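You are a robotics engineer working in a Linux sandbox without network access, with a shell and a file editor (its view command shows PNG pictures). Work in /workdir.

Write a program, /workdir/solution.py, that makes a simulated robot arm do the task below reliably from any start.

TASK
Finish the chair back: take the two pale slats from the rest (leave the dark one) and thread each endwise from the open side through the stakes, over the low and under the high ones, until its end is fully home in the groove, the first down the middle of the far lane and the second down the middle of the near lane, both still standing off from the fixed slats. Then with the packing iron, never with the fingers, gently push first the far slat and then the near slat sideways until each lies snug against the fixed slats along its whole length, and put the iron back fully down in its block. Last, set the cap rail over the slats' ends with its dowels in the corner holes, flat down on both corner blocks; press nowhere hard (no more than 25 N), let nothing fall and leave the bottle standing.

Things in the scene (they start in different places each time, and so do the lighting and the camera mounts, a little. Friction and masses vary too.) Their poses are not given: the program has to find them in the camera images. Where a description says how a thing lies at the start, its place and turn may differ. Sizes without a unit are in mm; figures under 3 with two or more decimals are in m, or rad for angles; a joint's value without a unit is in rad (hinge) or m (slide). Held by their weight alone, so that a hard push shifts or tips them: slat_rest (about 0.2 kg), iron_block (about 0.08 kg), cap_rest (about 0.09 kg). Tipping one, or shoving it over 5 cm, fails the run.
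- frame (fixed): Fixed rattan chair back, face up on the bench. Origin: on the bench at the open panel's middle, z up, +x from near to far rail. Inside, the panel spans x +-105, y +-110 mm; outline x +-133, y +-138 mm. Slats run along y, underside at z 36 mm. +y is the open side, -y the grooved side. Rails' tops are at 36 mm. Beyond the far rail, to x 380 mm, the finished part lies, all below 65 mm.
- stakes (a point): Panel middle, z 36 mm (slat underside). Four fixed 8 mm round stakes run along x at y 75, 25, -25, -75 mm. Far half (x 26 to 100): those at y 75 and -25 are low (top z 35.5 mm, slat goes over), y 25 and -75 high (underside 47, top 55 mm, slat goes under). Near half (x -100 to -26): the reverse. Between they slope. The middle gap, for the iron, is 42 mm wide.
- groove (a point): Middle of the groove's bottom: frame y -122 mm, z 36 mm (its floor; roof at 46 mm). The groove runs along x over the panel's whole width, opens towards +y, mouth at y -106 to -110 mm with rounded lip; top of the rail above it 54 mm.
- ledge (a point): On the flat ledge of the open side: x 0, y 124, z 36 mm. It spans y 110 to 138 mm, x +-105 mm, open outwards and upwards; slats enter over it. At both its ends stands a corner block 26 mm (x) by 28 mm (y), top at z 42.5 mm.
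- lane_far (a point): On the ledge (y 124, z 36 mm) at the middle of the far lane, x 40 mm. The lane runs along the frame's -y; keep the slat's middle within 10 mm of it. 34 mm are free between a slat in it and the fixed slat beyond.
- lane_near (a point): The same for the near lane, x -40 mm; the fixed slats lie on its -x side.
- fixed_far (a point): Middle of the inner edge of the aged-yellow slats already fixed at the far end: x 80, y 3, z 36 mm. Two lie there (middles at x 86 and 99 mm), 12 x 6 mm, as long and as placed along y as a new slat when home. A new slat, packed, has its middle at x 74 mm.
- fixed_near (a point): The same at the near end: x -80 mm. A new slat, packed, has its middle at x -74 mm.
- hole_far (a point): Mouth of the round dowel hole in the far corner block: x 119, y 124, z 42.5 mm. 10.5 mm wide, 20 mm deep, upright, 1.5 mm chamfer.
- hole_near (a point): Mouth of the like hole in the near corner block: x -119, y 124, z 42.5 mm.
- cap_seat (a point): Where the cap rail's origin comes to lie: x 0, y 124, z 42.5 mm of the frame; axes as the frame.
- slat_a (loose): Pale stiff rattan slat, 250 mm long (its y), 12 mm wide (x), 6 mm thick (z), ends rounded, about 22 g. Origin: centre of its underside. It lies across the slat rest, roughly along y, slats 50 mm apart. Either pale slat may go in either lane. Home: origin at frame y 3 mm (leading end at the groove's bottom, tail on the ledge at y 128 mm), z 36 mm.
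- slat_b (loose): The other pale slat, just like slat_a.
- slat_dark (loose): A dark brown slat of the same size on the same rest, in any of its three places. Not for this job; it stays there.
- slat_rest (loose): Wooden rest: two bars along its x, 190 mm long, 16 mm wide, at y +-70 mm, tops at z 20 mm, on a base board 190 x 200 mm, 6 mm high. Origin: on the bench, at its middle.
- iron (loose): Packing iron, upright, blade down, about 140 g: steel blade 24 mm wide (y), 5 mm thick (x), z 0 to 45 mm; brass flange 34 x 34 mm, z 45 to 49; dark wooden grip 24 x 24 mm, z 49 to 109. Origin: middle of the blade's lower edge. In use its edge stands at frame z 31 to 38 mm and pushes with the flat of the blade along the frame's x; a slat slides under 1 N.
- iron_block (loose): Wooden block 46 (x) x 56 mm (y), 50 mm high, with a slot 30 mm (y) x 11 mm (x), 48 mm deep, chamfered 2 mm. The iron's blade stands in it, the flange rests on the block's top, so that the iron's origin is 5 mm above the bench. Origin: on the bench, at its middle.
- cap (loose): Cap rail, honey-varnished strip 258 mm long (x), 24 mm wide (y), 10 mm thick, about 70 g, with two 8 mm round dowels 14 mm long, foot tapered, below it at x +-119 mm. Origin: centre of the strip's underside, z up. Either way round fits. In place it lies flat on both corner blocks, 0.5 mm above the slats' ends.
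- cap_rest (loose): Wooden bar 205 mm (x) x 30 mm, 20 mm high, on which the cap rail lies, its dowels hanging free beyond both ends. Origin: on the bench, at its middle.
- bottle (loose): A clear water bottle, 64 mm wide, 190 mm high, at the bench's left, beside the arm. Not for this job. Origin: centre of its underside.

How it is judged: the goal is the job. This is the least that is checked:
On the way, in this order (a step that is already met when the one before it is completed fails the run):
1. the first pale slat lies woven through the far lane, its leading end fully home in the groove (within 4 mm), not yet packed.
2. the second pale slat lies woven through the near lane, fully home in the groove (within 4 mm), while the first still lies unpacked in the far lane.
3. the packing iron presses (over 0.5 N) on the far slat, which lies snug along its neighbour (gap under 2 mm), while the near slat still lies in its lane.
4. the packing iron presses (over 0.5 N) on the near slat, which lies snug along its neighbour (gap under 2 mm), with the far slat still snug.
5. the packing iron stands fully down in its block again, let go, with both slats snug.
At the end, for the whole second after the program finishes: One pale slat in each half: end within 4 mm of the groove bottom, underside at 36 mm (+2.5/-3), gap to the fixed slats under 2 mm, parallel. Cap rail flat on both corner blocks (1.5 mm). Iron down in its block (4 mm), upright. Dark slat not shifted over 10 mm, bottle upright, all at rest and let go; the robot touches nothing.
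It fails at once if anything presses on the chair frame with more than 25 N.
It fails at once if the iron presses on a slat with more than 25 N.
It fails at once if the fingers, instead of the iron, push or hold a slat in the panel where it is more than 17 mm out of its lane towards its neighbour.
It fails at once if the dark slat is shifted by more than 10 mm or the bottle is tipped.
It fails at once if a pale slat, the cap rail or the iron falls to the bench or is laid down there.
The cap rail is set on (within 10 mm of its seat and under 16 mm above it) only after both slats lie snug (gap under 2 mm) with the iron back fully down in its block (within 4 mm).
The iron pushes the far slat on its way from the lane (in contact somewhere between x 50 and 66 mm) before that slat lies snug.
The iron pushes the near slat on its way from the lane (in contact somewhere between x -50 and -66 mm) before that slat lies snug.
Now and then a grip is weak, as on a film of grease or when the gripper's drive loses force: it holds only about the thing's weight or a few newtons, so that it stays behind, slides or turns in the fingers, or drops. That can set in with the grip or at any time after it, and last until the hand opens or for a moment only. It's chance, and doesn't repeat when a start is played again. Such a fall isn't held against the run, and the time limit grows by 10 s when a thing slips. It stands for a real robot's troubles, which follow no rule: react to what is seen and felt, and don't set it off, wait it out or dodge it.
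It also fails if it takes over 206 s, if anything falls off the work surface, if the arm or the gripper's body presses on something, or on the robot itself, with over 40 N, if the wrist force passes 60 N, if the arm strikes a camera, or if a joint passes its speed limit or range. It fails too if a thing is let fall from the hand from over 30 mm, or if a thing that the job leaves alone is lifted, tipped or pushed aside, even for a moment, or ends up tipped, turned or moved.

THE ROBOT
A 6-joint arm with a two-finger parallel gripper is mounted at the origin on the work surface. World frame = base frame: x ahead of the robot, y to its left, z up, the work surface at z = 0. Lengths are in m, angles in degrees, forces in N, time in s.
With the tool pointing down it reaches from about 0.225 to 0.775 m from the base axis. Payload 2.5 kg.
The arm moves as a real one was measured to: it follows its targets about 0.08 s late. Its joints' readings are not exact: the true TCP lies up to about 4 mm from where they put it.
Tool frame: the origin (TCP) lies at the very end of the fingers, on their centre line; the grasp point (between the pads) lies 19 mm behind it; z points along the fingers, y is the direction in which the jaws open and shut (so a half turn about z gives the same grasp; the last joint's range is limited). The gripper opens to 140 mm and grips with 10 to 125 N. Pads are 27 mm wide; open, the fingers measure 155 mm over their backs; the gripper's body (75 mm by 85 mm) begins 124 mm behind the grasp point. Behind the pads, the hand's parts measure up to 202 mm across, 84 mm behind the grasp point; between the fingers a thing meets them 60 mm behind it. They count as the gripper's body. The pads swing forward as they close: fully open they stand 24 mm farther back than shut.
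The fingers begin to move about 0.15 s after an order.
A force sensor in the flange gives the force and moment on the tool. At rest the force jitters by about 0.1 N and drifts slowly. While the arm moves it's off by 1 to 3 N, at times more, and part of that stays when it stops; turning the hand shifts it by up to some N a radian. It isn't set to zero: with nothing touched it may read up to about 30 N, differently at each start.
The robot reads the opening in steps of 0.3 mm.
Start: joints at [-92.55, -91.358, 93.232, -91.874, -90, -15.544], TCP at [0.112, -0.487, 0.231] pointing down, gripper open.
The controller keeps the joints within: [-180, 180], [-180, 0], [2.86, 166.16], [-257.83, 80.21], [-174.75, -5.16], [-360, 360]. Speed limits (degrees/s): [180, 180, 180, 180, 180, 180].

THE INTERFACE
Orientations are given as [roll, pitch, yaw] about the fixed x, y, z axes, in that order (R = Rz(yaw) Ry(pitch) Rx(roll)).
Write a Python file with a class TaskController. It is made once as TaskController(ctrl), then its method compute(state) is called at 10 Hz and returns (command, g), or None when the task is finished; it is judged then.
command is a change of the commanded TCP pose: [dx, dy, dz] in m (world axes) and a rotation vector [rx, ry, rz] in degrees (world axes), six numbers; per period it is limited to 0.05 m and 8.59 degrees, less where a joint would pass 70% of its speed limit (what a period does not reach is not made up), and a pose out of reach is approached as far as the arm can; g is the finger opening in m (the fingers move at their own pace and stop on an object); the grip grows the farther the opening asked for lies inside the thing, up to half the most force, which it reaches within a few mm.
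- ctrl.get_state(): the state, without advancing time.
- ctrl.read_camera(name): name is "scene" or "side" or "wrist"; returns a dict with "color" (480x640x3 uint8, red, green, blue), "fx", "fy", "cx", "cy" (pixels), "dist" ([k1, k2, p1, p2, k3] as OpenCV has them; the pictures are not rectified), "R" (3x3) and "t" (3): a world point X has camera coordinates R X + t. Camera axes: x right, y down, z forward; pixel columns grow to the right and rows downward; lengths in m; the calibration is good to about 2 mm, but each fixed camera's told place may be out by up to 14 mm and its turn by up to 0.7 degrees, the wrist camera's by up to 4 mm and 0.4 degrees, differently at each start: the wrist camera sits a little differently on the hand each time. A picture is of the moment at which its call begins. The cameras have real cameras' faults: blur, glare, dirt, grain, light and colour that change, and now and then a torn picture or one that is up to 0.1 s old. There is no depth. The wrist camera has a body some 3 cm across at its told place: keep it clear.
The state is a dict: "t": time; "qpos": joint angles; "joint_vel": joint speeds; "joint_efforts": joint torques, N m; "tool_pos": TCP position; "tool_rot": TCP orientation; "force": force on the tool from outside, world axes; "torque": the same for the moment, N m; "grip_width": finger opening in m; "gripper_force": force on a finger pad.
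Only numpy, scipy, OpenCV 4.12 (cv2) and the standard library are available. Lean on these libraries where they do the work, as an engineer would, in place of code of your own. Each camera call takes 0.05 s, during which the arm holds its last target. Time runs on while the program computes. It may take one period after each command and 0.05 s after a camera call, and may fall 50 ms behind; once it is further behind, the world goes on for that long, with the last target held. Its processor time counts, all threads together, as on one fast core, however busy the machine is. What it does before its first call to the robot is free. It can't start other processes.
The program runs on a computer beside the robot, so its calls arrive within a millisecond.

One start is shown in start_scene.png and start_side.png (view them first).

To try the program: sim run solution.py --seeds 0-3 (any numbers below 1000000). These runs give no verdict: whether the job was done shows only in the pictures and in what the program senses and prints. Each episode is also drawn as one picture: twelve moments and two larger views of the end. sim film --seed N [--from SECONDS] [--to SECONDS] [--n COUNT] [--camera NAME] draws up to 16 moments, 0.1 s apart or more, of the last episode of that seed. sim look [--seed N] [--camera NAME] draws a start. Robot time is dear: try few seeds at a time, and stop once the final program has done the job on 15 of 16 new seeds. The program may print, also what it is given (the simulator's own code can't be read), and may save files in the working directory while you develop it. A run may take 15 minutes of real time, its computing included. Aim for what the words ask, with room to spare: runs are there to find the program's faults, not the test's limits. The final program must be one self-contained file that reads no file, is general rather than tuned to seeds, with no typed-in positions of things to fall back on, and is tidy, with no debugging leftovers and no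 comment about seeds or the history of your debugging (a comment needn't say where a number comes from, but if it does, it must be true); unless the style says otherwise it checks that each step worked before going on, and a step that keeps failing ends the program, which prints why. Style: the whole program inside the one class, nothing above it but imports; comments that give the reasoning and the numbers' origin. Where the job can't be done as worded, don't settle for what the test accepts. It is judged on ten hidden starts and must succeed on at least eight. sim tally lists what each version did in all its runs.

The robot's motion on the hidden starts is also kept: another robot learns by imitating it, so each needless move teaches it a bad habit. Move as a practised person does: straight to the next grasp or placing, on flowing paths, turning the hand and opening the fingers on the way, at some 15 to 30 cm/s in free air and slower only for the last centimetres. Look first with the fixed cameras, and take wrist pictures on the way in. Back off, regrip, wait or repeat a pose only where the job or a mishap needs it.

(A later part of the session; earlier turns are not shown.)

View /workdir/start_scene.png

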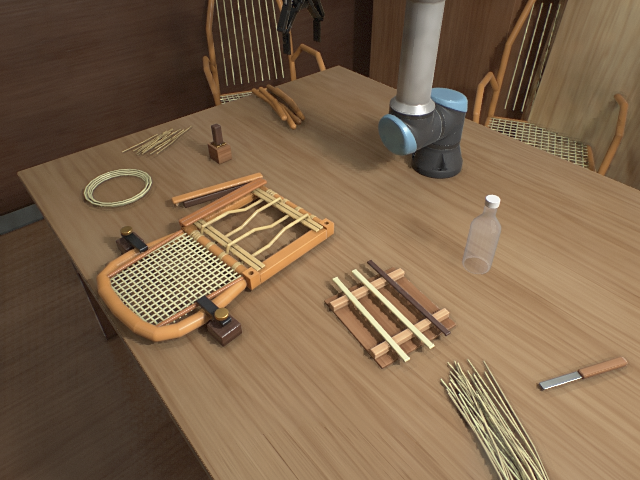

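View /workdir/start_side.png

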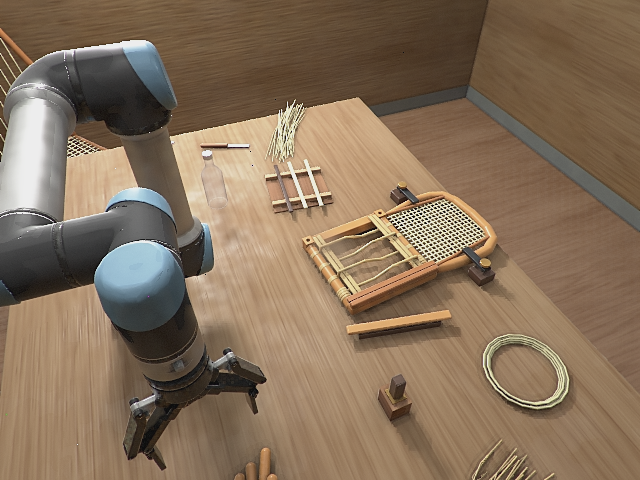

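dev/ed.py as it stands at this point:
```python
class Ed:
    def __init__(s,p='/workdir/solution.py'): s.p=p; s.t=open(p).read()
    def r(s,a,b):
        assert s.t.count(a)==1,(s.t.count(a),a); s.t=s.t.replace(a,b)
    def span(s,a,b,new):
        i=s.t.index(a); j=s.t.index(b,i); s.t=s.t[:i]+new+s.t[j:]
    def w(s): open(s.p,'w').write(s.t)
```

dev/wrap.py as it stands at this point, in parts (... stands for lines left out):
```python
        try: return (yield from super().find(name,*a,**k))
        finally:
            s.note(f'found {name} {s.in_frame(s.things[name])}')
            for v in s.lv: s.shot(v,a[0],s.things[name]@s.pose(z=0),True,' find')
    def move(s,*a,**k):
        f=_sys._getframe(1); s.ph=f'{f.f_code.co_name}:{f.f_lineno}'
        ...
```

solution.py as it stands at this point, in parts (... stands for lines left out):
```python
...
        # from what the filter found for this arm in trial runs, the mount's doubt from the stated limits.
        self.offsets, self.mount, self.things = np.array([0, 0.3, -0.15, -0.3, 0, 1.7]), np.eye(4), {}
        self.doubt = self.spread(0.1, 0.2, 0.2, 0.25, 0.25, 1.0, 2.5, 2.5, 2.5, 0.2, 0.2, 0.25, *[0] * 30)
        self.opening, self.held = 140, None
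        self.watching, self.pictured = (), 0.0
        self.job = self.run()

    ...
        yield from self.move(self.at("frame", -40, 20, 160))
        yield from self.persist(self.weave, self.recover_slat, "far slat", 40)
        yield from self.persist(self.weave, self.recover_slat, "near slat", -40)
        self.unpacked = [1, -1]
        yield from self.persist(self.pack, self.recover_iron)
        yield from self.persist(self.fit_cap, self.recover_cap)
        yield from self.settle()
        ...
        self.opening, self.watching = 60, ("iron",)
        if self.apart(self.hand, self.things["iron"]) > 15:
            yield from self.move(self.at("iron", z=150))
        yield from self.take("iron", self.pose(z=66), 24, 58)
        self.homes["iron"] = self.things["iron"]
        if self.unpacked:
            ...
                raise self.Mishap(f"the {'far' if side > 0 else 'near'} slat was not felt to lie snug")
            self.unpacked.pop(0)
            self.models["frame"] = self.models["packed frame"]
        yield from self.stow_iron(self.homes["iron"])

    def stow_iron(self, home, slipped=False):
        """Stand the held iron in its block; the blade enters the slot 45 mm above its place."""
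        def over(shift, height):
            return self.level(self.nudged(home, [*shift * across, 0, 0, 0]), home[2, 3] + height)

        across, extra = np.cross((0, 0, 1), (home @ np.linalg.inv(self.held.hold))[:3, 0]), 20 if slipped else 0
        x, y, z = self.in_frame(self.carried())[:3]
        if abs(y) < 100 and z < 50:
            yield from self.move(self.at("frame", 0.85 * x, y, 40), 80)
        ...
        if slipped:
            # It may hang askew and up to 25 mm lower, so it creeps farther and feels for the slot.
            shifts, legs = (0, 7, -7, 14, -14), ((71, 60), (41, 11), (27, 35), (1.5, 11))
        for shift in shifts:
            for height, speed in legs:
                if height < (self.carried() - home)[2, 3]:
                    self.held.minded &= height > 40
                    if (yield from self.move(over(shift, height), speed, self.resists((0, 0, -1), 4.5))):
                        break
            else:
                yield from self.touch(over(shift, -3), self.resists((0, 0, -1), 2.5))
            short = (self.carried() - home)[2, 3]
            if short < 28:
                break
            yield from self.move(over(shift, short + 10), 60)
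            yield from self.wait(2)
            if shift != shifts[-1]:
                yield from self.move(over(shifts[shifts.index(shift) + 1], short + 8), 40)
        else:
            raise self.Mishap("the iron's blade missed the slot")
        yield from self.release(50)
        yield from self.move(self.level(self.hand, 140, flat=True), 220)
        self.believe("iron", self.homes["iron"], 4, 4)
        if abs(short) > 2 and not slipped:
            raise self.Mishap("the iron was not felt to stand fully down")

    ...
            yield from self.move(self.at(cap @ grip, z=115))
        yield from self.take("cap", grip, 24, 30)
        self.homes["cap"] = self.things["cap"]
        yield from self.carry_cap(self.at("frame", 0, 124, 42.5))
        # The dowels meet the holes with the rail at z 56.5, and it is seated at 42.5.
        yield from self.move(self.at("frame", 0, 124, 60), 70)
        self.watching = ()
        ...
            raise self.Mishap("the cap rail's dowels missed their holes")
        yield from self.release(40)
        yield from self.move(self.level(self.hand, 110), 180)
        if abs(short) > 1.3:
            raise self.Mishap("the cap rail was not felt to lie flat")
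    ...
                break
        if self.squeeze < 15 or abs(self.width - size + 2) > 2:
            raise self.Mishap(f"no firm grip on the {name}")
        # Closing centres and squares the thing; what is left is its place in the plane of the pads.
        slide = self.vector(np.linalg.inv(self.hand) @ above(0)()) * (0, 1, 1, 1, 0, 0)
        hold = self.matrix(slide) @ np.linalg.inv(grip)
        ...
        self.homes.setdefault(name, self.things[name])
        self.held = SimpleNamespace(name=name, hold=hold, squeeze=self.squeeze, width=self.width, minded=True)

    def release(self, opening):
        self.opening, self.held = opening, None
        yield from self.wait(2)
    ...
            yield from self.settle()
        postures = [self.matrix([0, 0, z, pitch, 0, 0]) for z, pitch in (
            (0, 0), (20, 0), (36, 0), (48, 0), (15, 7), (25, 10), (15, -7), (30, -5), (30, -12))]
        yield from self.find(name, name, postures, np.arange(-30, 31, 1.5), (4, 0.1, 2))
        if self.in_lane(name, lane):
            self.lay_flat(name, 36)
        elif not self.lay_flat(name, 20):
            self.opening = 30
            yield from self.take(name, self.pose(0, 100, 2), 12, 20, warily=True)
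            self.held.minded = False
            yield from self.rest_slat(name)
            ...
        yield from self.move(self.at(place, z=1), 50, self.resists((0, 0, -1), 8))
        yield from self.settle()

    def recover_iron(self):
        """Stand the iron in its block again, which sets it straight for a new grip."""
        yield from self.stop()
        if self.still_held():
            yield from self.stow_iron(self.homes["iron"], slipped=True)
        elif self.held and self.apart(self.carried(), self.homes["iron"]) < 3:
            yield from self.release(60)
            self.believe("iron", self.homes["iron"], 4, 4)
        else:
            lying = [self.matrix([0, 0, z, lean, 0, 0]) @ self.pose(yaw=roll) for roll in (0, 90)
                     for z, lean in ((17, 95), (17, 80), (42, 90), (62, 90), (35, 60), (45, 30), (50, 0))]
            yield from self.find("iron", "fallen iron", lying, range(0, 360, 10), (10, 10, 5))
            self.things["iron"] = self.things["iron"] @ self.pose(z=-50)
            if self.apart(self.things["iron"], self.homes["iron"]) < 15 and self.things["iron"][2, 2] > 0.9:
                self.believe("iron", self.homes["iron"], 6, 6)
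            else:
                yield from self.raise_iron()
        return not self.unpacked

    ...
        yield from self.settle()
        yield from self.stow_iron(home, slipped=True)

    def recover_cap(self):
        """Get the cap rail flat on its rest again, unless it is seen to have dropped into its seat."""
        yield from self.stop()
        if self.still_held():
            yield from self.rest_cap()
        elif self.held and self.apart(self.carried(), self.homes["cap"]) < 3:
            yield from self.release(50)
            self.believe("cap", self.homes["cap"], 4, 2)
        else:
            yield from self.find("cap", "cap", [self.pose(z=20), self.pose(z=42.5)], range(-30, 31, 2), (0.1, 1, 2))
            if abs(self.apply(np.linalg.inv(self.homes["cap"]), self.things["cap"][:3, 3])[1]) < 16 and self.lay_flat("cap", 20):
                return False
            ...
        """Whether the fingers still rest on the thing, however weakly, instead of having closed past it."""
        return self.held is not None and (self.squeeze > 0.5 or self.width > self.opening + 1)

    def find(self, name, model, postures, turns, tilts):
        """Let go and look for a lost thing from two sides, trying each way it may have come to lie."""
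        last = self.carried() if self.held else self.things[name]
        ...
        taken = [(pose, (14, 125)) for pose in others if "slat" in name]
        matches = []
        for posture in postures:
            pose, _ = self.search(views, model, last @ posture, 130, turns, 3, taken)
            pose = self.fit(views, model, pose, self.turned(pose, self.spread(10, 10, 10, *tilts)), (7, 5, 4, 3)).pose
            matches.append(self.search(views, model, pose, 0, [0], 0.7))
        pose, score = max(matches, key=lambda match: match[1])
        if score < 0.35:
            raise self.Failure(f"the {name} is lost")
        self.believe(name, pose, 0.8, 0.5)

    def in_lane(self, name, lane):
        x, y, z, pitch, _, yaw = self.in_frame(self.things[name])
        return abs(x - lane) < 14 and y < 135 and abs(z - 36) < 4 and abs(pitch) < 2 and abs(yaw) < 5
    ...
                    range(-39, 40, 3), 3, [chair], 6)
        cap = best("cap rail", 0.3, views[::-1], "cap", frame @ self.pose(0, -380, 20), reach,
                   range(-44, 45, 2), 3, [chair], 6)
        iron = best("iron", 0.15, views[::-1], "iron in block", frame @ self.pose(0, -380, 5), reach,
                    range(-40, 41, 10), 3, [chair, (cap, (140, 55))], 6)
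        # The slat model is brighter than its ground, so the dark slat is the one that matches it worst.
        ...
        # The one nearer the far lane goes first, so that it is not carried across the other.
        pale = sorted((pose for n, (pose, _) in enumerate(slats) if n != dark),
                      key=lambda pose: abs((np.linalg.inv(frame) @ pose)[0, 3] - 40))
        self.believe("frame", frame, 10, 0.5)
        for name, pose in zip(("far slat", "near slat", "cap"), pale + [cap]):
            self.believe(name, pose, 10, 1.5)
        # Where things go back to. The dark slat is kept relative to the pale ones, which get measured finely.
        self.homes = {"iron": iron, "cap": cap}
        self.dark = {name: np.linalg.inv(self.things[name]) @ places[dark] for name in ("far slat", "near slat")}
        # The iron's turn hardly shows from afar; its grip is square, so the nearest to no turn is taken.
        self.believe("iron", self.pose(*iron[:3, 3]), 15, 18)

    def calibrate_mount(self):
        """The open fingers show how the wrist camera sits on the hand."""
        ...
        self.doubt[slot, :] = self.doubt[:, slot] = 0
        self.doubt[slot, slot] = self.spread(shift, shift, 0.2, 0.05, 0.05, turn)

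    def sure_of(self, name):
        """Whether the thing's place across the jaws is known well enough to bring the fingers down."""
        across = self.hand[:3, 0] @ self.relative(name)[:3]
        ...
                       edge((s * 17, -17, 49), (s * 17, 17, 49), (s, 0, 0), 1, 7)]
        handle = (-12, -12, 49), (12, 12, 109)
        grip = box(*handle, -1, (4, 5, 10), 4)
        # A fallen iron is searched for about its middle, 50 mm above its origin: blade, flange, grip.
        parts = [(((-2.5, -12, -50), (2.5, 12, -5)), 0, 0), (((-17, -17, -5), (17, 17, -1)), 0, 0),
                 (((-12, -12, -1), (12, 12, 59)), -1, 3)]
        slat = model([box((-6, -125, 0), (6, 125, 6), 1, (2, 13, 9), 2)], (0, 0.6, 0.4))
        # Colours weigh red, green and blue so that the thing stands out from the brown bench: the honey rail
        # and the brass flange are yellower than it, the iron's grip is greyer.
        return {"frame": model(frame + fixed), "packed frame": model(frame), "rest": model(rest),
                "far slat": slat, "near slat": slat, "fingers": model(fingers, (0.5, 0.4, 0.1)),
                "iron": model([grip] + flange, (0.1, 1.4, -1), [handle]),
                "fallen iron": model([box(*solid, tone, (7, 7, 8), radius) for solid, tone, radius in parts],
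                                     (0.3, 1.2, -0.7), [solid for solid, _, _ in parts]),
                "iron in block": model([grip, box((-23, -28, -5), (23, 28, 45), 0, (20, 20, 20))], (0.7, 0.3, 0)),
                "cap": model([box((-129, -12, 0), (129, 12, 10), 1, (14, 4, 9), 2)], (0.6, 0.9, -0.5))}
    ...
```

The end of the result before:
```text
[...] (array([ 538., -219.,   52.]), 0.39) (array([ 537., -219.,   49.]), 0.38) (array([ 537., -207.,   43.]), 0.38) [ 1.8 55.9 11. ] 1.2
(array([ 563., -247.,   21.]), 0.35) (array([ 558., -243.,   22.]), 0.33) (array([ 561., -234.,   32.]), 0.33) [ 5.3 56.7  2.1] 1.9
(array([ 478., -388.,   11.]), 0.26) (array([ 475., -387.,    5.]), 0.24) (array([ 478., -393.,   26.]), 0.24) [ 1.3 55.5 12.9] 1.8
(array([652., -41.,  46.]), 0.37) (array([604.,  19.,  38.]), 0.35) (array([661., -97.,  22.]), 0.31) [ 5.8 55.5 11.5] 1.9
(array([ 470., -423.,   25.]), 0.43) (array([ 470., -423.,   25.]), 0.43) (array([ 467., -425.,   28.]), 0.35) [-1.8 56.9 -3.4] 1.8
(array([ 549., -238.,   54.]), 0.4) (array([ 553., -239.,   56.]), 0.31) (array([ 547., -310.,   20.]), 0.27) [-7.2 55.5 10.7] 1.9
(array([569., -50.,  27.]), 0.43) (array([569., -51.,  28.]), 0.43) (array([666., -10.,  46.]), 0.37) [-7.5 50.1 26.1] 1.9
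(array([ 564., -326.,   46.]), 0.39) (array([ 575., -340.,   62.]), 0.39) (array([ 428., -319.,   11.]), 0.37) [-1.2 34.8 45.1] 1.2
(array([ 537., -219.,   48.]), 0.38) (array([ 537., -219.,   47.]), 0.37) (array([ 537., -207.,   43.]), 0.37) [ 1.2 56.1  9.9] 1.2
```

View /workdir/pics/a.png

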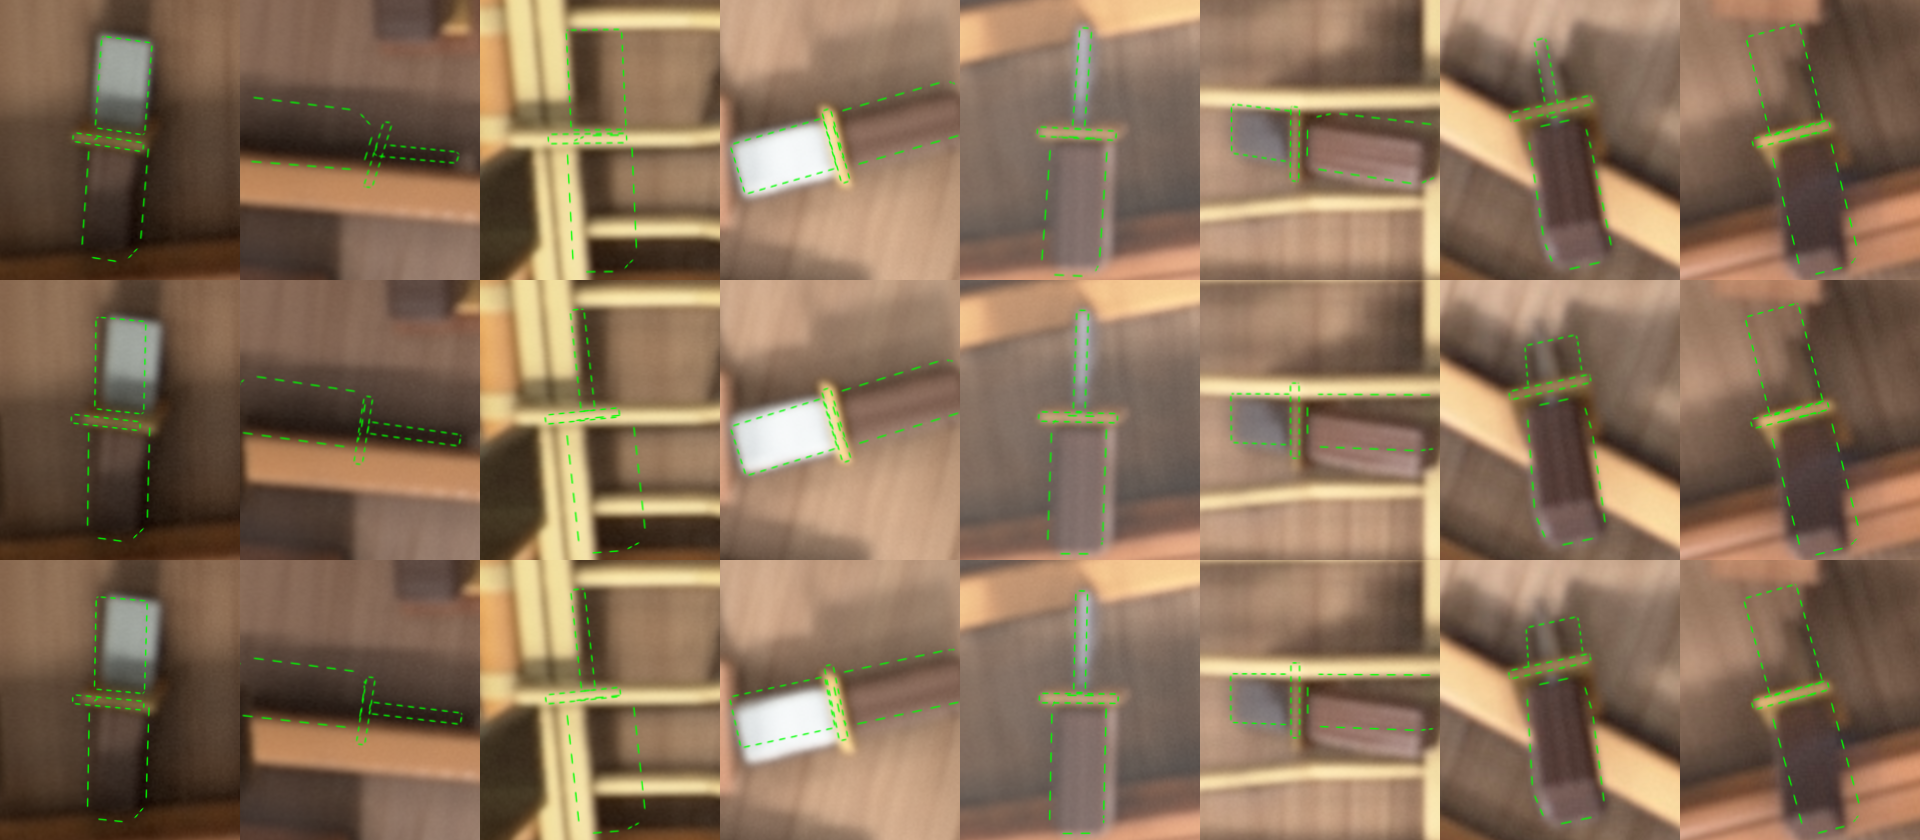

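```bash
cd /workdir/dev; python3 - <<'E'
from ed import *
e=Ed()
e.span("    def recover_iron(","    def recover_cap(",'''    def recover_iron(self):
        """Stand the iron in its block again, which sets it straight for a new grip."""
        yield from self.stop()
        if self.still_held():
            yield from self.stow_iron(slipped=True)
        else:
            yield from self.release(60)
            yield from self.move(self.level(self.hand, 150), 200)
        yield from self.move(self.at(self.homes["iron"], z=135))
        yield from self.settle()
        self.believe("iron", self.homes["iron"], 6, 5)
        if not (yield from self.sighted("iron")):
            raise self.Failure("the iron fell and does not stand in its block")
        self.watching = ()
        return not self.unpacked

''')
e.r("    def stow_iron(self, home, slipped=False):","    def stow_iron(self, slipped=False):")
e.span("        def over(shift","        x, y, z = self.in_frame",'''        home, extra = self.homes["iron"], 20 if slipped else 0
''')
e.span("        for shift in shifts:","        yield from self.release(50)",'''        for shift in shifts:
            if shift:
                yield from self.move(self.level(self.carried(), self.carried()[2, 3] + 12), 40)
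                yield from self.move(self.level(self.at(home, y=shift)(), (self.lead @ self.held.hold)[2, 3] - 3), 40)
            for height, speed in legs:
                if height < (self.carried() - home)[2, 3]:
                    self.held.minded &= height > 40     # once in the slot it can only slide home
                    if (yield from self.move(self.at(home, 0, shift, height), speed, self.resists((0, 0, -1), 4.5))):
                        break
            else:
                yield from self.touch(self.at(home, 0, shift, -3), self.resists((0, 0, -1), 2.5))
            short = (self.carried() - home)[2, 3]
            if short < 28:
                break
        else:
            raise self.Mishap("the iron's blade missed the slot")
''')
e.r('''        self.believe("iron", self.homes["iron"], 4, 4)
        if abs(short)''','''        if abs(short)''')
e.r("self.level(self.hand, 140, flat=True)","self.level(self.hand, 140)")
e.r('yield from self.stow_iron(self.homes["iron"])','yield from self.stow_iron()')
e.r("self.pose(z=66), 24, 58)","self.pose(z=60), 24, 64)")
e.span("        # A fallen iron is searched","        slat = model(","")
e.span('                "fallen iron"','                "iron in block"',"")
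e.r("    def find(self, name, model, postures, turns, tilts):","    def find(self, name, postures, tilts):")
e.r("self.search(views, model, last @ posture, 130, turns, 3, taken)","self.search(views, name, last @ posture, 130, np.arange(-30, 31, 1.5), 3, taken)")
e.r("self.fit(views, model, pose,","self.fit(views, name, pose,"); e.r("self.search(views, model, pose, 0,","self.search(views, name, pose, 0,")
e.r("self.find(name, name, postures, np.arange(-30, 31, 1.5), (4, 0.1, 2))","self.find(name, postures, (4, 0.1, 2))")
e.r('self.find("cap", "cap", [self.pose(z=20), self.pose(z=42.5)], range(-30, 31, 2), (0.1, 1, 2))','self.find("cap", [self.pose(z=20), self.pose(z=42.5)], (0.1, 1, 2))')
e.r('''        self.believe(name, pose, 0.8, 0.5)
''','''        self.believe(name, pose, 0.8, 0.5)
        self.strayed = True
''')
e.r(", 12, 20, warily=True)",", 12, 20)")
e.r("        self.opening, self.held = 140, None\n","        self.opening, self.held, self.strayed = 140, None, False\n        self.unpacked = [1, -1]     # the sides, far and near, whose slats are still to be packed\n")
e.r('''        self.unpacked = [1, -1]
        yield from self.persist(self.pack''','''        yield from self.persist(self.pack''')
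e.span("    def take(","        # Closing centres",'''    def take(self, name, grip, size, hover):
        """Come down on a thing `size` mm wide from `hover` mm above the grip (a hand pose in its frame)."""
        def above(height):
            return lambda: self.things[name] @ grip @ self.pose(z=height)

        self.watching = (name,)
        yield from self.move(above(hover), 150)
        if not (yield from self.sighted(name)):
            raise self.Mishap(f"the {name} is not seen where it should be")
        warily, self.strayed = self.strayed, False
        if warily:      # it had to be searched for, so anything may lie beside it
            self.opening = size + 12
            yield from self.settle()
        bumped = self.resists((0, 0, -1), 3 if warily else 7)
        early = yield from self.move(above(12), 11 if warily else 90, bumped)
        self.opening, self.watching = size + 12, ()
        if early or (yield from self.touch(above(0), bumped, 9 if warily else 40)):
            raise self.Mishap(f"the fingers met something on the way down to the {name}")
        self.observe(self.wrist_picture(), name)
        if not (yield from self.close_on(size)):
            yield from self.release(size + 12)
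            if not (yield from self.close_on(size)):
                raise self.Mishap(f"no firm grip on the {name}")
''')
e.r('''    def release(self, opening):''','''    def sighted(self, name):
        """Whether the thing's place across the jaws is known to about a mm; if not yet, look a little longer."""
        self.watching = (name,)
        for _ in range(20):
            across = self.hand[:3, 0] @ self.relative(name)[:3]
            if across @ self.doubt @ across < 1.2 ** 2:
                return True
            yield from self.tick()
        return False

    def close_on(self, size):
        """Close the fingers and tell whether the grip is firm: then the pads were measured to sink in 1.4 to 4 mm."""
        self.opening = 0.75 * size
        for _ in range(6):
            before = self.squeeze
            yield from self.tick()
            if before > 15 and abs(self.squeeze - before) < 1:
                return 1 < size - self.width < 5
        return False

    def release(self, opening):''')
e.span("    def sure_of(","    def slot(","")
e.r('''        self.believe("frame", frame, 10, 0.5)
''','''        self.believe("frame", frame, 2, 0.5)
''')
e.r("self.believe(name, pose, 10, 1.5)","self.believe(name, pose, 8, 1.5)")
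e.r('''        self.believe("iron", self.pose(*iron[:3, 3]), 15, 18)
''','''        self.believe("iron", self.pose(*iron[:3, 3]), 12, 18)
        # What is left of the cameras' own error shifts all things alike.
        self.doubt[12:, 12:] += np.tile(self.spread(10, 10, 0, 0, 0, 0), (len(self.THINGS),) * 2)
''')
e.r('''        yield from self.carry_cap(self.at("frame", 0, 124, 42.5))
''','''        # With the hand turned, the mount's remaining error points another way: let the frame be measured anew.
        self.doubt[self.slot("frame"), self.slot("frame")] += self.spread(0.5, 0.5, 0, 0, 0, 0)
        yield from self.carry_cap(self.at("frame", 0, 124, 42.5))
''')
e.r('''        self.homes = {"iron": iron, "cap": cap}''','''        self.homes = {"iron": iron, "cap": cap}''')
e.w()
e=Ed('wrap.py');e.r("s.shot(v,a[0],","s.shot(v,name,");e.w()
E
awk 'length>120{print FILENAME": "FNR": "length}' ../solution.py; sed -n 1,470p ../solution.py
```

```text
../solution.py: 377: 129
../solution.py: 674: 124
from collections import deque
from types import SimpleNamespace

import cv2
import numpy as np
from scipy.linalg import block_diag
from scipy.ndimage import gaussian_filter1d
from scipy.spatial.transform import Rotation


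class TaskController:
    """Weaves two slats into the chair back, packs them with the iron and sets the cap rail on.

    Things are found by fitting their edges, built from the sizes in the task, to the pictures: roughly
    with the fixed cameras, then finely with the wrist camera on the way in. One Kalman filter holds their
    poses together with the errors of the joint readings and of the camera's mount, because the stakes
    leave a slat under 3 mm of play either way. Every placing ends by touch.

    The job is one generator that yields once per control period. Units are mm, degrees, N and s.
    "Hand" is the tool frame turned upright: origin at the fingertips, z up, jaws along x, camera at -y.
    """

    DT = 0.1
    FAST, TURN = 280, 70                        # free-air speeds, mm/s and degrees/s
    # Speeds for touching downwards and sideways: the arm was measured at 20 and 7 N/mm, so under 10 N a period.
    TOUCH, NUDGE = 4, 7
    SMOOTH = np.array([1, 2, 3, 2, 1]) / 9      # rounds the path's corners and ramps its speed
    FLIP = np.array([[0, -1, 0], [-1, 0, 0], [0, 0, -1.0]])     # tool axes to hand axes
    # Denavit-Hartenberg d, a, alpha of a UR5e; they reproduce the told tool pose to within 1 mm.
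    LINKS = ((162.5, 0, 90), (0, -425, 0), (0, -392.2, 0), (133.3, 0, 90), (99.7, 0, -90), (99.6, 0, 0))
    THINGS = ("frame", "far slat", "near slat", "iron", "cap")

    class Mishap(Exception):
        """A step went wrong in a way that may be put right."""

    class Failure(Exception):
        """The job cannot go on."""

    def __init__(self, ctrl):
        cv2.setNumThreads(1)
        self.ctrl = ctrl
        self.models = self.build_models()
        # The filter's state: 6 joint offsets, 6 for the camera mount, 6 for each thing. The offsets start
        # from what the filter found for this arm in trial runs, the mount's doubt from the stated limits.
        self.offsets, self.mount, self.things = np.array([0, 0.3, -0.15, -0.3, 0, 1.7]), np.eye(4), {}
        self.doubt = self.spread(0.1, 0.2, 0.2, 0.25, 0.25, 1.0, 2.5, 2.5, 2.5, 0.2, 0.2, 0.25, *[0] * 30)
        self.opening, self.held, self.strayed = 140, None, False
        self.unpacked = [1, -1]     # the sides, far and near, whose slats are still to be packed
        self.watching, self.pictured = (), 0.0
        self.job = self.run()

    def compute(self, state):
        self.sense(state)
        try:
            next(self.job)
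        except StopIteration:
            return None
        except self.Failure as why:
            print(f"{self.time:.1f} s: giving up: {why}")
            return None
        self.trail.append(self.vector(self.lead @ np.linalg.inv(self.hand) @ self.told))
        before, self.sent = self.sent, self.matrix(self.SMOOTH @ np.unwrap(self.trail, period=360, axis=0))
        step = self.difference(self.sent, before)
        return [*step[:3] / 1000, *step[3:]], self.opening / 1000

    def sense(self, state):
        self.time, self.force = state["t"], np.array(state["force"])
        self.joints, self.speeds = np.array(state["qpos"]), np.array(state["joint_vel"])
        self.width, self.squeeze = 1000 * state["grip_width"], state["gripper_force"]
        self.told = self.matrix([*1000 * np.array(state["tool_pos"]), *state["tool_rot"]])
        self.told[:3, :3] = self.told[:3, :3] @ self.FLIP

    # ---------------------------------------------------------------- the job

    def run(self):
        self.sent = self.told
        self.survey()
        self.calibrate_mount()
        self.halt()
        # The way to the slats bends over the frame: that measures it and keeps the hand from the bottle.
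        self.opening = 44
        yield from self.move(self.at("frame", -150, -150, 190))
        self.watching = ("frame", "far slat")
        yield from self.move(self.at("frame", -40, 20, 160))
        yield from self.persist(self.weave, self.recover_slat, "far slat", 40)
        yield from self.persist(self.weave, self.recover_slat, "near slat", -40)
        yield from self.persist(self.pack, self.recover_iron)
        yield from self.persist(self.fit_cap, self.recover_cap)
        yield from self.settle()
        print(f"{self.time:.1f} s: the chair back is finished")

    def persist(self, step, recover, *what):
        """Do a step; after a mishap put things right and try again. Recovery may find the step done."""
        for attempt in range(5):
            try:
                if not (attempt and (yield from recover(*what))):
                    yield from step(*what)
                return
            except self.Mishap as mishap:
                reason, self.watching = mishap, ()
                print(f"{self.time:.1f} s: {reason}")
                if self.held:
                    self.held.minded = False
        raise self.Failure(f"{reason}, at the fifth try")

    def weave(self, name, lane):
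        """Take a slat by its tail and thread it down a lane until it is felt to be home."""
        # Held 25 mm from the tail, the pads are still 10 mm short of the first stake when the slat is
        # home, so one grip does the whole length. The fingertips stay just above its underside.
        begun = self.in_lane(name, lane)
        grip = self.pose(0, 100, 1.2 if begun else 0.7)
        if self.apart(self.hand, self.things[name] @ grip) > 120:
            self.opening, self.watching = 44, ("frame", name)
            yield from self.move(self.at(name, 0, 20, 90))
        yield from self.take(name, grip, 12, 30)
        if begun:
            yield from self.move(self.at(name, z=2), 20)
        else:
            yield from self.move(self.level(self.things[name], 52), 130)
            yield from self.move(self.at("frame", lane, 262, 50), 220)
        # An underside at 38 mm is midway between the stakes (35.5 to 41) and in the groove (36 to 40).
        # The nose reaches the groove's lip at y 19, so the slat slows there.
        self.watching = ("frame",)
        blocked = self.resists((0, -1, 0), 5)
        for y, speed in ((232, 100), (24, 100), (13, 20)):
            if (yield from self.move(self.at("frame", lane, y, 38.2), speed, blocked)):
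                raise self.Mishap(f"the {name} caught on its way in")
        self.watching = ()
        bottomed = self.resists((0, -1, 0), 2.5)
        felt = ((yield from self.move(self.at("frame", lane, 6.5, 37), 14, bottomed))
                or (yield from self.touch(self.at("frame", lane, -2, 36.7), bottomed, self.NUDGE)))
        if not felt or self.in_frame(self.carried())[1] > 6.5:
            raise self.Mishap(f"the {name} was not felt to reach the bottom of the groove")
        self.believe(name, self.carried(), 1, 1)
        yield from self.release(30)
        yield from self.move(self.level(self.hand, 75), 180)

    def pack(self):
        """Push the slats that are still in their lanes against the fixed ones, then put the iron back."""
        self.opening, self.watching = 60, ("iron",)
        if self.apart(self.hand, self.things["iron"]) > 15:
            yield from self.move(self.at("iron", z=150))
        yield from self.take("iron", self.pose(z=60), 24, 64)
        self.homes["iron"] = self.things["iron"]
        if self.unpacked:
            # The blade travels 15 mm above the highest part of the chair and works in the middle gap.
            yield from self.move(self.at("iron", z=85), 200)
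            yield from self.move(self.at("frame", 10 * self.unpacked[0], 0, 88))
            yield from self.move(self.at("frame", 10 * self.unpacked[0], 0, 34), 130)
        while self.unpacked:
            side = self.unpacked[0]
            # A snug slat's edge is at x 68, so the middle of the 5 mm blade stops at 65.5, or 66 as the arm gives.
            yield from self.move(self.at("frame", side * 26, 0, 34), 120)
            stuck = yield from self.move(self.at("frame", side * 61.5, 0, 34), 45, self.resists((side, 0, 0), 6))
            felt = stuck or (yield from self.touch(self.at("frame", side * 71, 0, 34),
                                                   self.resists((side, 0, 0), 3), self.NUDGE))
            if not felt or abs(side * self.in_frame(self.carried())[0] - 66) > 3:
                raise self.Mishap(f"the {'far' if side > 0 else 'near'} slat was not felt to lie snug")
            self.unpacked.pop(0)
            self.models["frame"] = self.models["packed frame"]
        yield from self.stow_iron()

    def stow_iron(self, slipped=False):
        """Stand the held iron in its block; the blade enters the slot 45 mm above its place."""
        home, extra = self.homes["iron"], 20 if slipped else 0
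        x, y, z = self.in_frame(self.carried())[:3]
        if abs(y) < 100 and z < 50:
            yield from self.move(self.at("frame", 0.85 * x, y, 40), 80)
        if self.apart(self.carried(), home) > 5:
            yield from self.move(self.level(self.carried(), 90 + extra), 180)
            yield from self.move(self.at(home, z=82 + extra))
        shifts, legs = (0,), ((52, 100), (42, 14), (2.5, 70))
        if slipped:
            # It may hang askew and up to 25 mm lower, so it creeps farther and feels for the slot.
            shifts, legs = (0, 7, -7, 14, -14), ((71, 60), (41, 11), (27, 35), (1.5, 11))
        for shift in shifts:
            if shift:
                yield from self.move(self.level(self.carried(), self.carried()[2, 3] + 12), 40)
                yield from self.move(self.level(self.at(home, y=shift)(), (self.lead @ self.held.hold)[2, 3] - 3), 40)
            for height, speed in legs:
                if height < (self.carried() - home)[2, 3]:
                    self.held.minded &= height > 40     # once in the slot it can only slide home
                    if (yield from self.move(self.at(home, 0, shift, height), speed, self.resists((0, 0, -1), 4.5))):
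                        break
            else:
                yield from self.touch(self.at(home, 0, shift, -3), self.resists((0, 0, -1), 2.5))
            short = (self.carried() - home)[2, 3]
            if short < 28:
                break
        else:
            raise self.Mishap("the iron's blade missed the slot")
        yield from self.release(50)
        yield from self.move(self.level(self.hand, 140), 220)
        if abs(short) > 2 and not slipped:
            raise self.Mishap("the iron was not felt to stand fully down")

    def fit_cap(self):
        """Carry the cap rail over and let its dowels down into the corner holes."""
        cap, iron = self.things["cap"], self.homes["iron"][:3, 3]
        # Held at its middle, unless the iron stands so close there that the knuckles would brush it.
        along, across, _ = self.apply(np.linalg.inv(cap), iron)
        aside = along - np.copysign(45, along) if abs(along) < 45 and abs(across) < 90 else 0
        grip = self.pose(aside, 0, 1.8, 90 if self.difference(self.hand, cap)[5] > 0 else -90)
        self.opening = 50
        if self.apart(self.hand, cap @ grip) > 15:
            yield from self.move(self.at(cap @ grip, z=115))
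        yield from self.take("cap", grip, 24, 30)
        self.homes["cap"] = self.things["cap"]
        # With the hand turned, the mount's remaining error points another way: let the frame be measured anew.
        self.doubt[self.slot("frame"), self.slot("frame")] += self.spread(0.5, 0.5, 0, 0, 0, 0)
        yield from self.carry_cap(self.at("frame", 0, 124, 42.5))
        # The dowels meet the holes with the rail at z 56.5, and it is seated at 42.5.
        yield from self.move(self.at("frame", 0, 124, 60), 70)
        self.watching = ()
        for z, speed in ((53, 8), (45, 20)):
            if (yield from self.move(self.at("frame", 0, 124, z), speed, self.resists((0, 0, -1), 4))):
                break
            self.held.minded = False
        else:
            yield from self.touch(self.at("frame", 0, 124, 40), self.resists((0, 0, -1), 2.5))
        short = self.in_frame(self.carried())[2] - 42.5
        if short > 9:
            raise self.Mishap("the cap rail's dowels missed their holes")
        yield from self.release(40)
        yield from self.move(self.level(self.hand, 110), 180)
        if abs(short) > 1.3:
            raise self.Mishap("the cap rail was not felt to lie flat")

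    def carry_cap(self, place):
        """Take the held cap rail to above a place: over the chair, and over the iron if that is in the way."""
        start = self.carried()
        gap = self.difference(place(), start)
        irons = [self.apply(np.linalg.inv(self.nudged(start, share * gap)), self.homes["iron"][:3, 3])[:2]
                 for share in np.linspace(0, 1, 30)]
        over_iron = np.any(np.all(np.abs(irons) < (175, 55), axis=1))
        yield from self.move(self.level(start, 152 if over_iron else 94), 220)
        self.watching = ("frame",)
        if over_iron:
            yield from self.move(self.level(self.nudged(start, gap * (0.6 if gap[1] > 100 else 1)), 148))
        yield from self.move(lambda: self.level(place(), 88)())

    def take(self, name, grip, size, hover):
        """Come down on a thing `size` mm wide from `hover` mm above the grip (a hand pose in its frame)."""
        def above(height):
            return lambda: self.things[name] @ grip @ self.pose(z=height)

        self.watching = (name,)
        yield from self.move(above(hover), 150)
        if not (yield from self.sighted(name)):
            raise self.Mishap(f"the {name} is not seen where it should be")
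        warily, self.strayed = self.strayed, False
        if warily:      # it had to be searched for, so anything may lie beside it
            self.opening = size + 12
            yield from self.settle()
        bumped = self.resists((0, 0, -1), 3 if warily else 7)
        early = yield from self.move(above(12), 11 if warily else 90, bumped)
        self.opening, self.watching = size + 12, ()
        if early or (yield from self.touch(above(0), bumped, 9 if warily else 40)):
            raise self.Mishap(f"the fingers met something on the way down to the {name}")
        self.observe(self.wrist_picture(), name)
        if not (yield from self.close_on(size)):
            yield from self.release(size + 12)
            if not (yield from self.close_on(size)):
                raise self.Mishap(f"no firm grip on the {name}")
        # Closing centres and squares the thing; what is left is its place in the plane of the pads.
        slide = self.vector(np.linalg.inv(self.hand) @ above(0)()) * (0, 1, 1, 1, 0, 0)
        hold = self.matrix(slide) @ np.linalg.inv(grip)
        self.things[name] = self.hand @ hold
        self.homes.setdefault(name, self.things[name])
        self.held = SimpleNamespace(name=name, hold=hold, squeeze=self.squeeze, width=self.width, minded=True)

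    def sighted(self, name):
        """Whether the thing's place across the jaws is known to about a mm; if not yet, look a little longer."""
        self.watching = (name,)
        for _ in range(20):
            across = self.hand[:3, 0] @ self.relative(name)[:3]
            if across @ self.doubt @ across < 1.2 ** 2:
                return True
            yield from self.tick()
        return False

    def close_on(self, size):
        """Close the fingers and tell whether the grip is firm: then the pads were measured to sink in 1.4 to 4 mm."""
        self.opening = 0.75 * size
        for _ in range(6):
            before = self.squeeze
            yield from self.tick()
            if before > 15 and abs(self.squeeze - before) < 1:
                return 1 < size - self.width < 5
        return False

    def release(self, opening):
        self.opening, self.held = opening, None
        yield from self.wait(2)

    # ---------------------------------------------------------------- mishaps

    def recover_slat(self, name, lane):
        """Get the slat to lie flat again, in its lane or on the rest: only so is a new grip level."""
        self.halt()
        yield from self.wait(2)
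        if self.held and self.apart(self.carried(), self.things[name]) < 10 and self.lay_flat(name, 20):
            if self.still_held():       # it has hardly left its place
                yield from self.move(self.at(name, z=0.5), 60, self.resists((0, 0, -1), 8))
                yield from self.settle()
            yield from self.release(30)
            return False
        if self.still_held():
            y = self.in_frame(self.carried())[1]
            # With its nose well over the ledge it is laid down and slid on until it cannot tip out.
            inside = y < 240
            if inside:
                yield from self.move(self.at("frame", lane, y + 3, 36.7), 10)
                inside = y < 105 or not (yield from self.move(self.at("frame", lane, 105, 36.7), 30,
                                                              self.resists((0, -1, 0), 4)))
            if not inside:
                yield from self.rest_slat(name)
            yield from self.settle()
        postures = [self.matrix([0, 0, z, pitch, 0, 0]) for z, pitch in (
            (0, 0), (20, 0), (36, 0), (48, 0), (15, 7), (25, 10), (15, -7), (30, -5), (30, -12))]
        yield from self.find(name, postures, (4, 0.1, 2))
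        if self.in_lane(name, lane):
            self.lay_flat(name, 36)
        elif not self.lay_flat(name, 20):
            self.opening = 30
            yield from self.take(name, self.pose(0, 100, 2), 12, 20)
            self.held.minded = False
            yield from self.rest_slat(name)
            self.believe(name, self.level(self.carried(), 20, flat=True)(), 4, 1)
            yield from self.release(26)
        return False

    def rest_slat(self, name):
        """Lay the held slat back on the rest, which is done without crossing the dark one in case it droops."""
        x, y = self.in_frame(self.carried())[:2]
        if y < 250 and abs(x) < 80:
            yield from self.move(self.level(self.carried(), 38, flat=True), 30)
            yield from self.move(self.at("frame", x, 250, 38), 80, self.resists((0, 1, 0), 8))
        place = self.level(self.homes[name], 20, flat=True)()
        dark = place @ self.dark[name]
        here, there = ((np.linalg.inv(dark) @ pose)[0, 3] for pose in (self.carried(), place))
        if here * there < 0:
            place = dark @ self.pose(np.copysign(30, here))
        ahead = (np.linalg.inv(place) @ self.carried())[1, 3]
        yield from self.move(self.level(self.carried(), 65, flat=True), 100)
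        yield from self.move(self.at(place, 0, ahead, 45), 150)
        yield from self.move(self.at(place, z=40), 150)
        yield from self.move(self.at(place, z=1), 50, self.resists((0, 0, -1), 8))
        yield from self.settle()

    def recover_iron(self):
        """Stand the iron in its block again, which sets it straight for a new grip."""
        yield from self.stop()
        if self.still_held():
            yield from self.stow_iron(slipped=True)
        else:
            yield from self.release(60)
            yield from self.move(self.level(self.hand, 150), 200)
        yield from self.move(self.at(self.homes["iron"], z=135))
        yield from self.settle()
        self.believe("iron", self.homes["iron"], 6, 5)
        if not (yield from self.sighted("iron")):
            raise self.Failure("the iron fell and does not stand in its block")
        self.watching = ()
        return not self.unpacked

    def recover_cap(self):
        """Get the cap rail flat on its rest again, unless it is seen to have dropped into its seat."""
        yield from self.stop()
        if self.still_held():
            yield from self.rest_cap()
        elif self.held and self.apart(self.carried(), self.homes["cap"]) < 3:
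            yield from self.release(50)
            self.believe("cap", self.homes["cap"], 4, 2)
        else:
            yield from self.find("cap", [self.pose(z=20), self.pose(z=42.5)], (0.1, 1, 2))
            if abs(self.apply(np.linalg.inv(self.homes["cap"]), self.things["cap"][:3, 3])[1]) < 16 and self.lay_flat("cap", 20):
                return False
            if np.any(np.abs(self.in_frame(self.things["cap"]) - (0, 124, 42.5, 0, 0, 0)) > (3, 3, 4, 2, 1.5, 1.5)):
                raise self.Failure("the cap rail fell off its rest and cannot be taken the right way up")
            return True
        return False

    def rest_cap(self):
        home = self.homes["cap"]
        if self.apart(self.carried(), home) > 25:
            yield from self.carry_cap(self.at(home))
        self.watching = ()
        yield from self.move(self.at(home, z=45), 150)
        if not (yield from self.move(self.at(home, z=9), 60, self.resists((0, 0, -1), 9))):
            yield from self.touch(self.at(home, z=-2), self.resists((0, 0, -1), 4), self.NUDGE)
        yield from self.release(50)
        self.believe("cap", home, 4, 2)

    def still_held(self):
        """Whether the fingers still rest on the thing, however weakly, instead of having closed past it."""
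        return self.held is not None and (self.squeeze > 0.5 or self.width > self.opening + 1)

    def find(self, name, postures, tilts):
        """Let go and look for a lost thing from two sides, trying each way it may have come to lie."""
        last = self.carried() if self.held else self.things[name]
        last = self.pose(*last[:2, 3], 0, self.vector(last)[5])
        yield from self.release(26 if "slat" in name else 40)
        yield from self.move(self.level(self.hand, 170), 200)
        self.opening = 120
        over, views = self.pose(*last[:2, 3], 205, self.vector(self.hand)[5]), []
        for side in (-40, 85):
            yield from self.move(self.at(over, side, 20))
            yield from self.wait(5)
            views.append(self.wrist_picture())
        others = [self.things["frame"] @ self.pose(side * 92) for side in (1, -1)]
        others += [self.things[other] for other in ("far slat", "near slat") if other != name]
        taken = [(pose, (14, 125)) for pose in others if "slat" in name]
        matches = []
        for posture in postures:
            pose, _ = self.search(views, name, last @ posture, 130, np.arange(-30, 31, 1.5), 3, taken)
            pose = self.fit(views, name, pose, self.turned(pose, self.spread(10, 10, 10, *tilts)), (7, 5, 4, 3)).pose
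            matches.append(self.search(views, name, pose, 0, [0], 0.7))
        pose, score = max(matches, key=lambda match: match[1])
        if score < 0.35:
            raise self.Failure(f"the {name} is lost")
        self.believe(name, pose, 0.8, 0.5)
        self.strayed = True

    def in_lane(self, name, lane):
        x, y, z, pitch, _, yaw = self.in_frame(self.things[name])
        return abs(x - lane) < 14 and y < 135 and abs(z - 36) < 4 and abs(pitch) < 2 and abs(yaw) < 5

    def lay_flat(self, name, height):
        """If the thing was seen about level at this height, take it to lie exactly so."""
        x, y, z, pitch, roll, yaw = self.vector(self.things[name])
        flat = abs(z - height) < 4 and max(abs(pitch), abs(roll)) < 2
        if flat:
            self.believe(name, self.pose(x, y, height, yaw), 2.5, 1)
        return flat

    # ----------------------------------------------------------------- motion
    # A lead pose runs along straight lines and the command follows it through the SMOOTH filter, so one
    # move flows into the next. Goals are functions, so that they follow the pictures taken on the way.

    def move(self, goal, speed=FAST, until=None):
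        """Bring the held thing, or else the hand, to the goal. Returns True if `until` stopped it."""
        while True:
            gap = self.difference(goal() @ np.linalg.inv(self.held.hold) if self.held else goal(), self.lead)
            periods = round(max(np.linalg.norm(gap[:3]) / speed, np.linalg.norm(gap[3:]) / self.TURN) / self.DT)
            self.lead = self.nudged(self.lead, gap / max(periods, 1))
            yield from self.tick()
            if until and until():
                self.halt()
                return True
            if periods <= 1:
                return False

    def touch(self, goal, felt, speed=TOUCH):
        """Creep towards a goal that lies beyond a surface. Returns whether that was felt."""
        if (yield from self.move(goal, speed, felt)):
            return True
        for _ in self.SMOOTH[1:]:       # the arm is still catching up
            if (yield from self.move(goal, speed, felt)):
                return True
        return False

    def tick(self):
        """Let one period pass, minding the grip. Pictures are spaced out, as each holds the arm for 0.05 s."""
        held = self.held
        minded = held and held.minded
        # A sound grip was measured to keep its force within 1 % and its opening within one step.
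        if minded and (self.squeeze < 0.95 * held.squeeze or abs(self.width - held.width) > 0.5):
            raise self.Mishap(f"the grip on the {held.name} gave way")
        if self.watching and self.time - self.pictured > 0.33:
```

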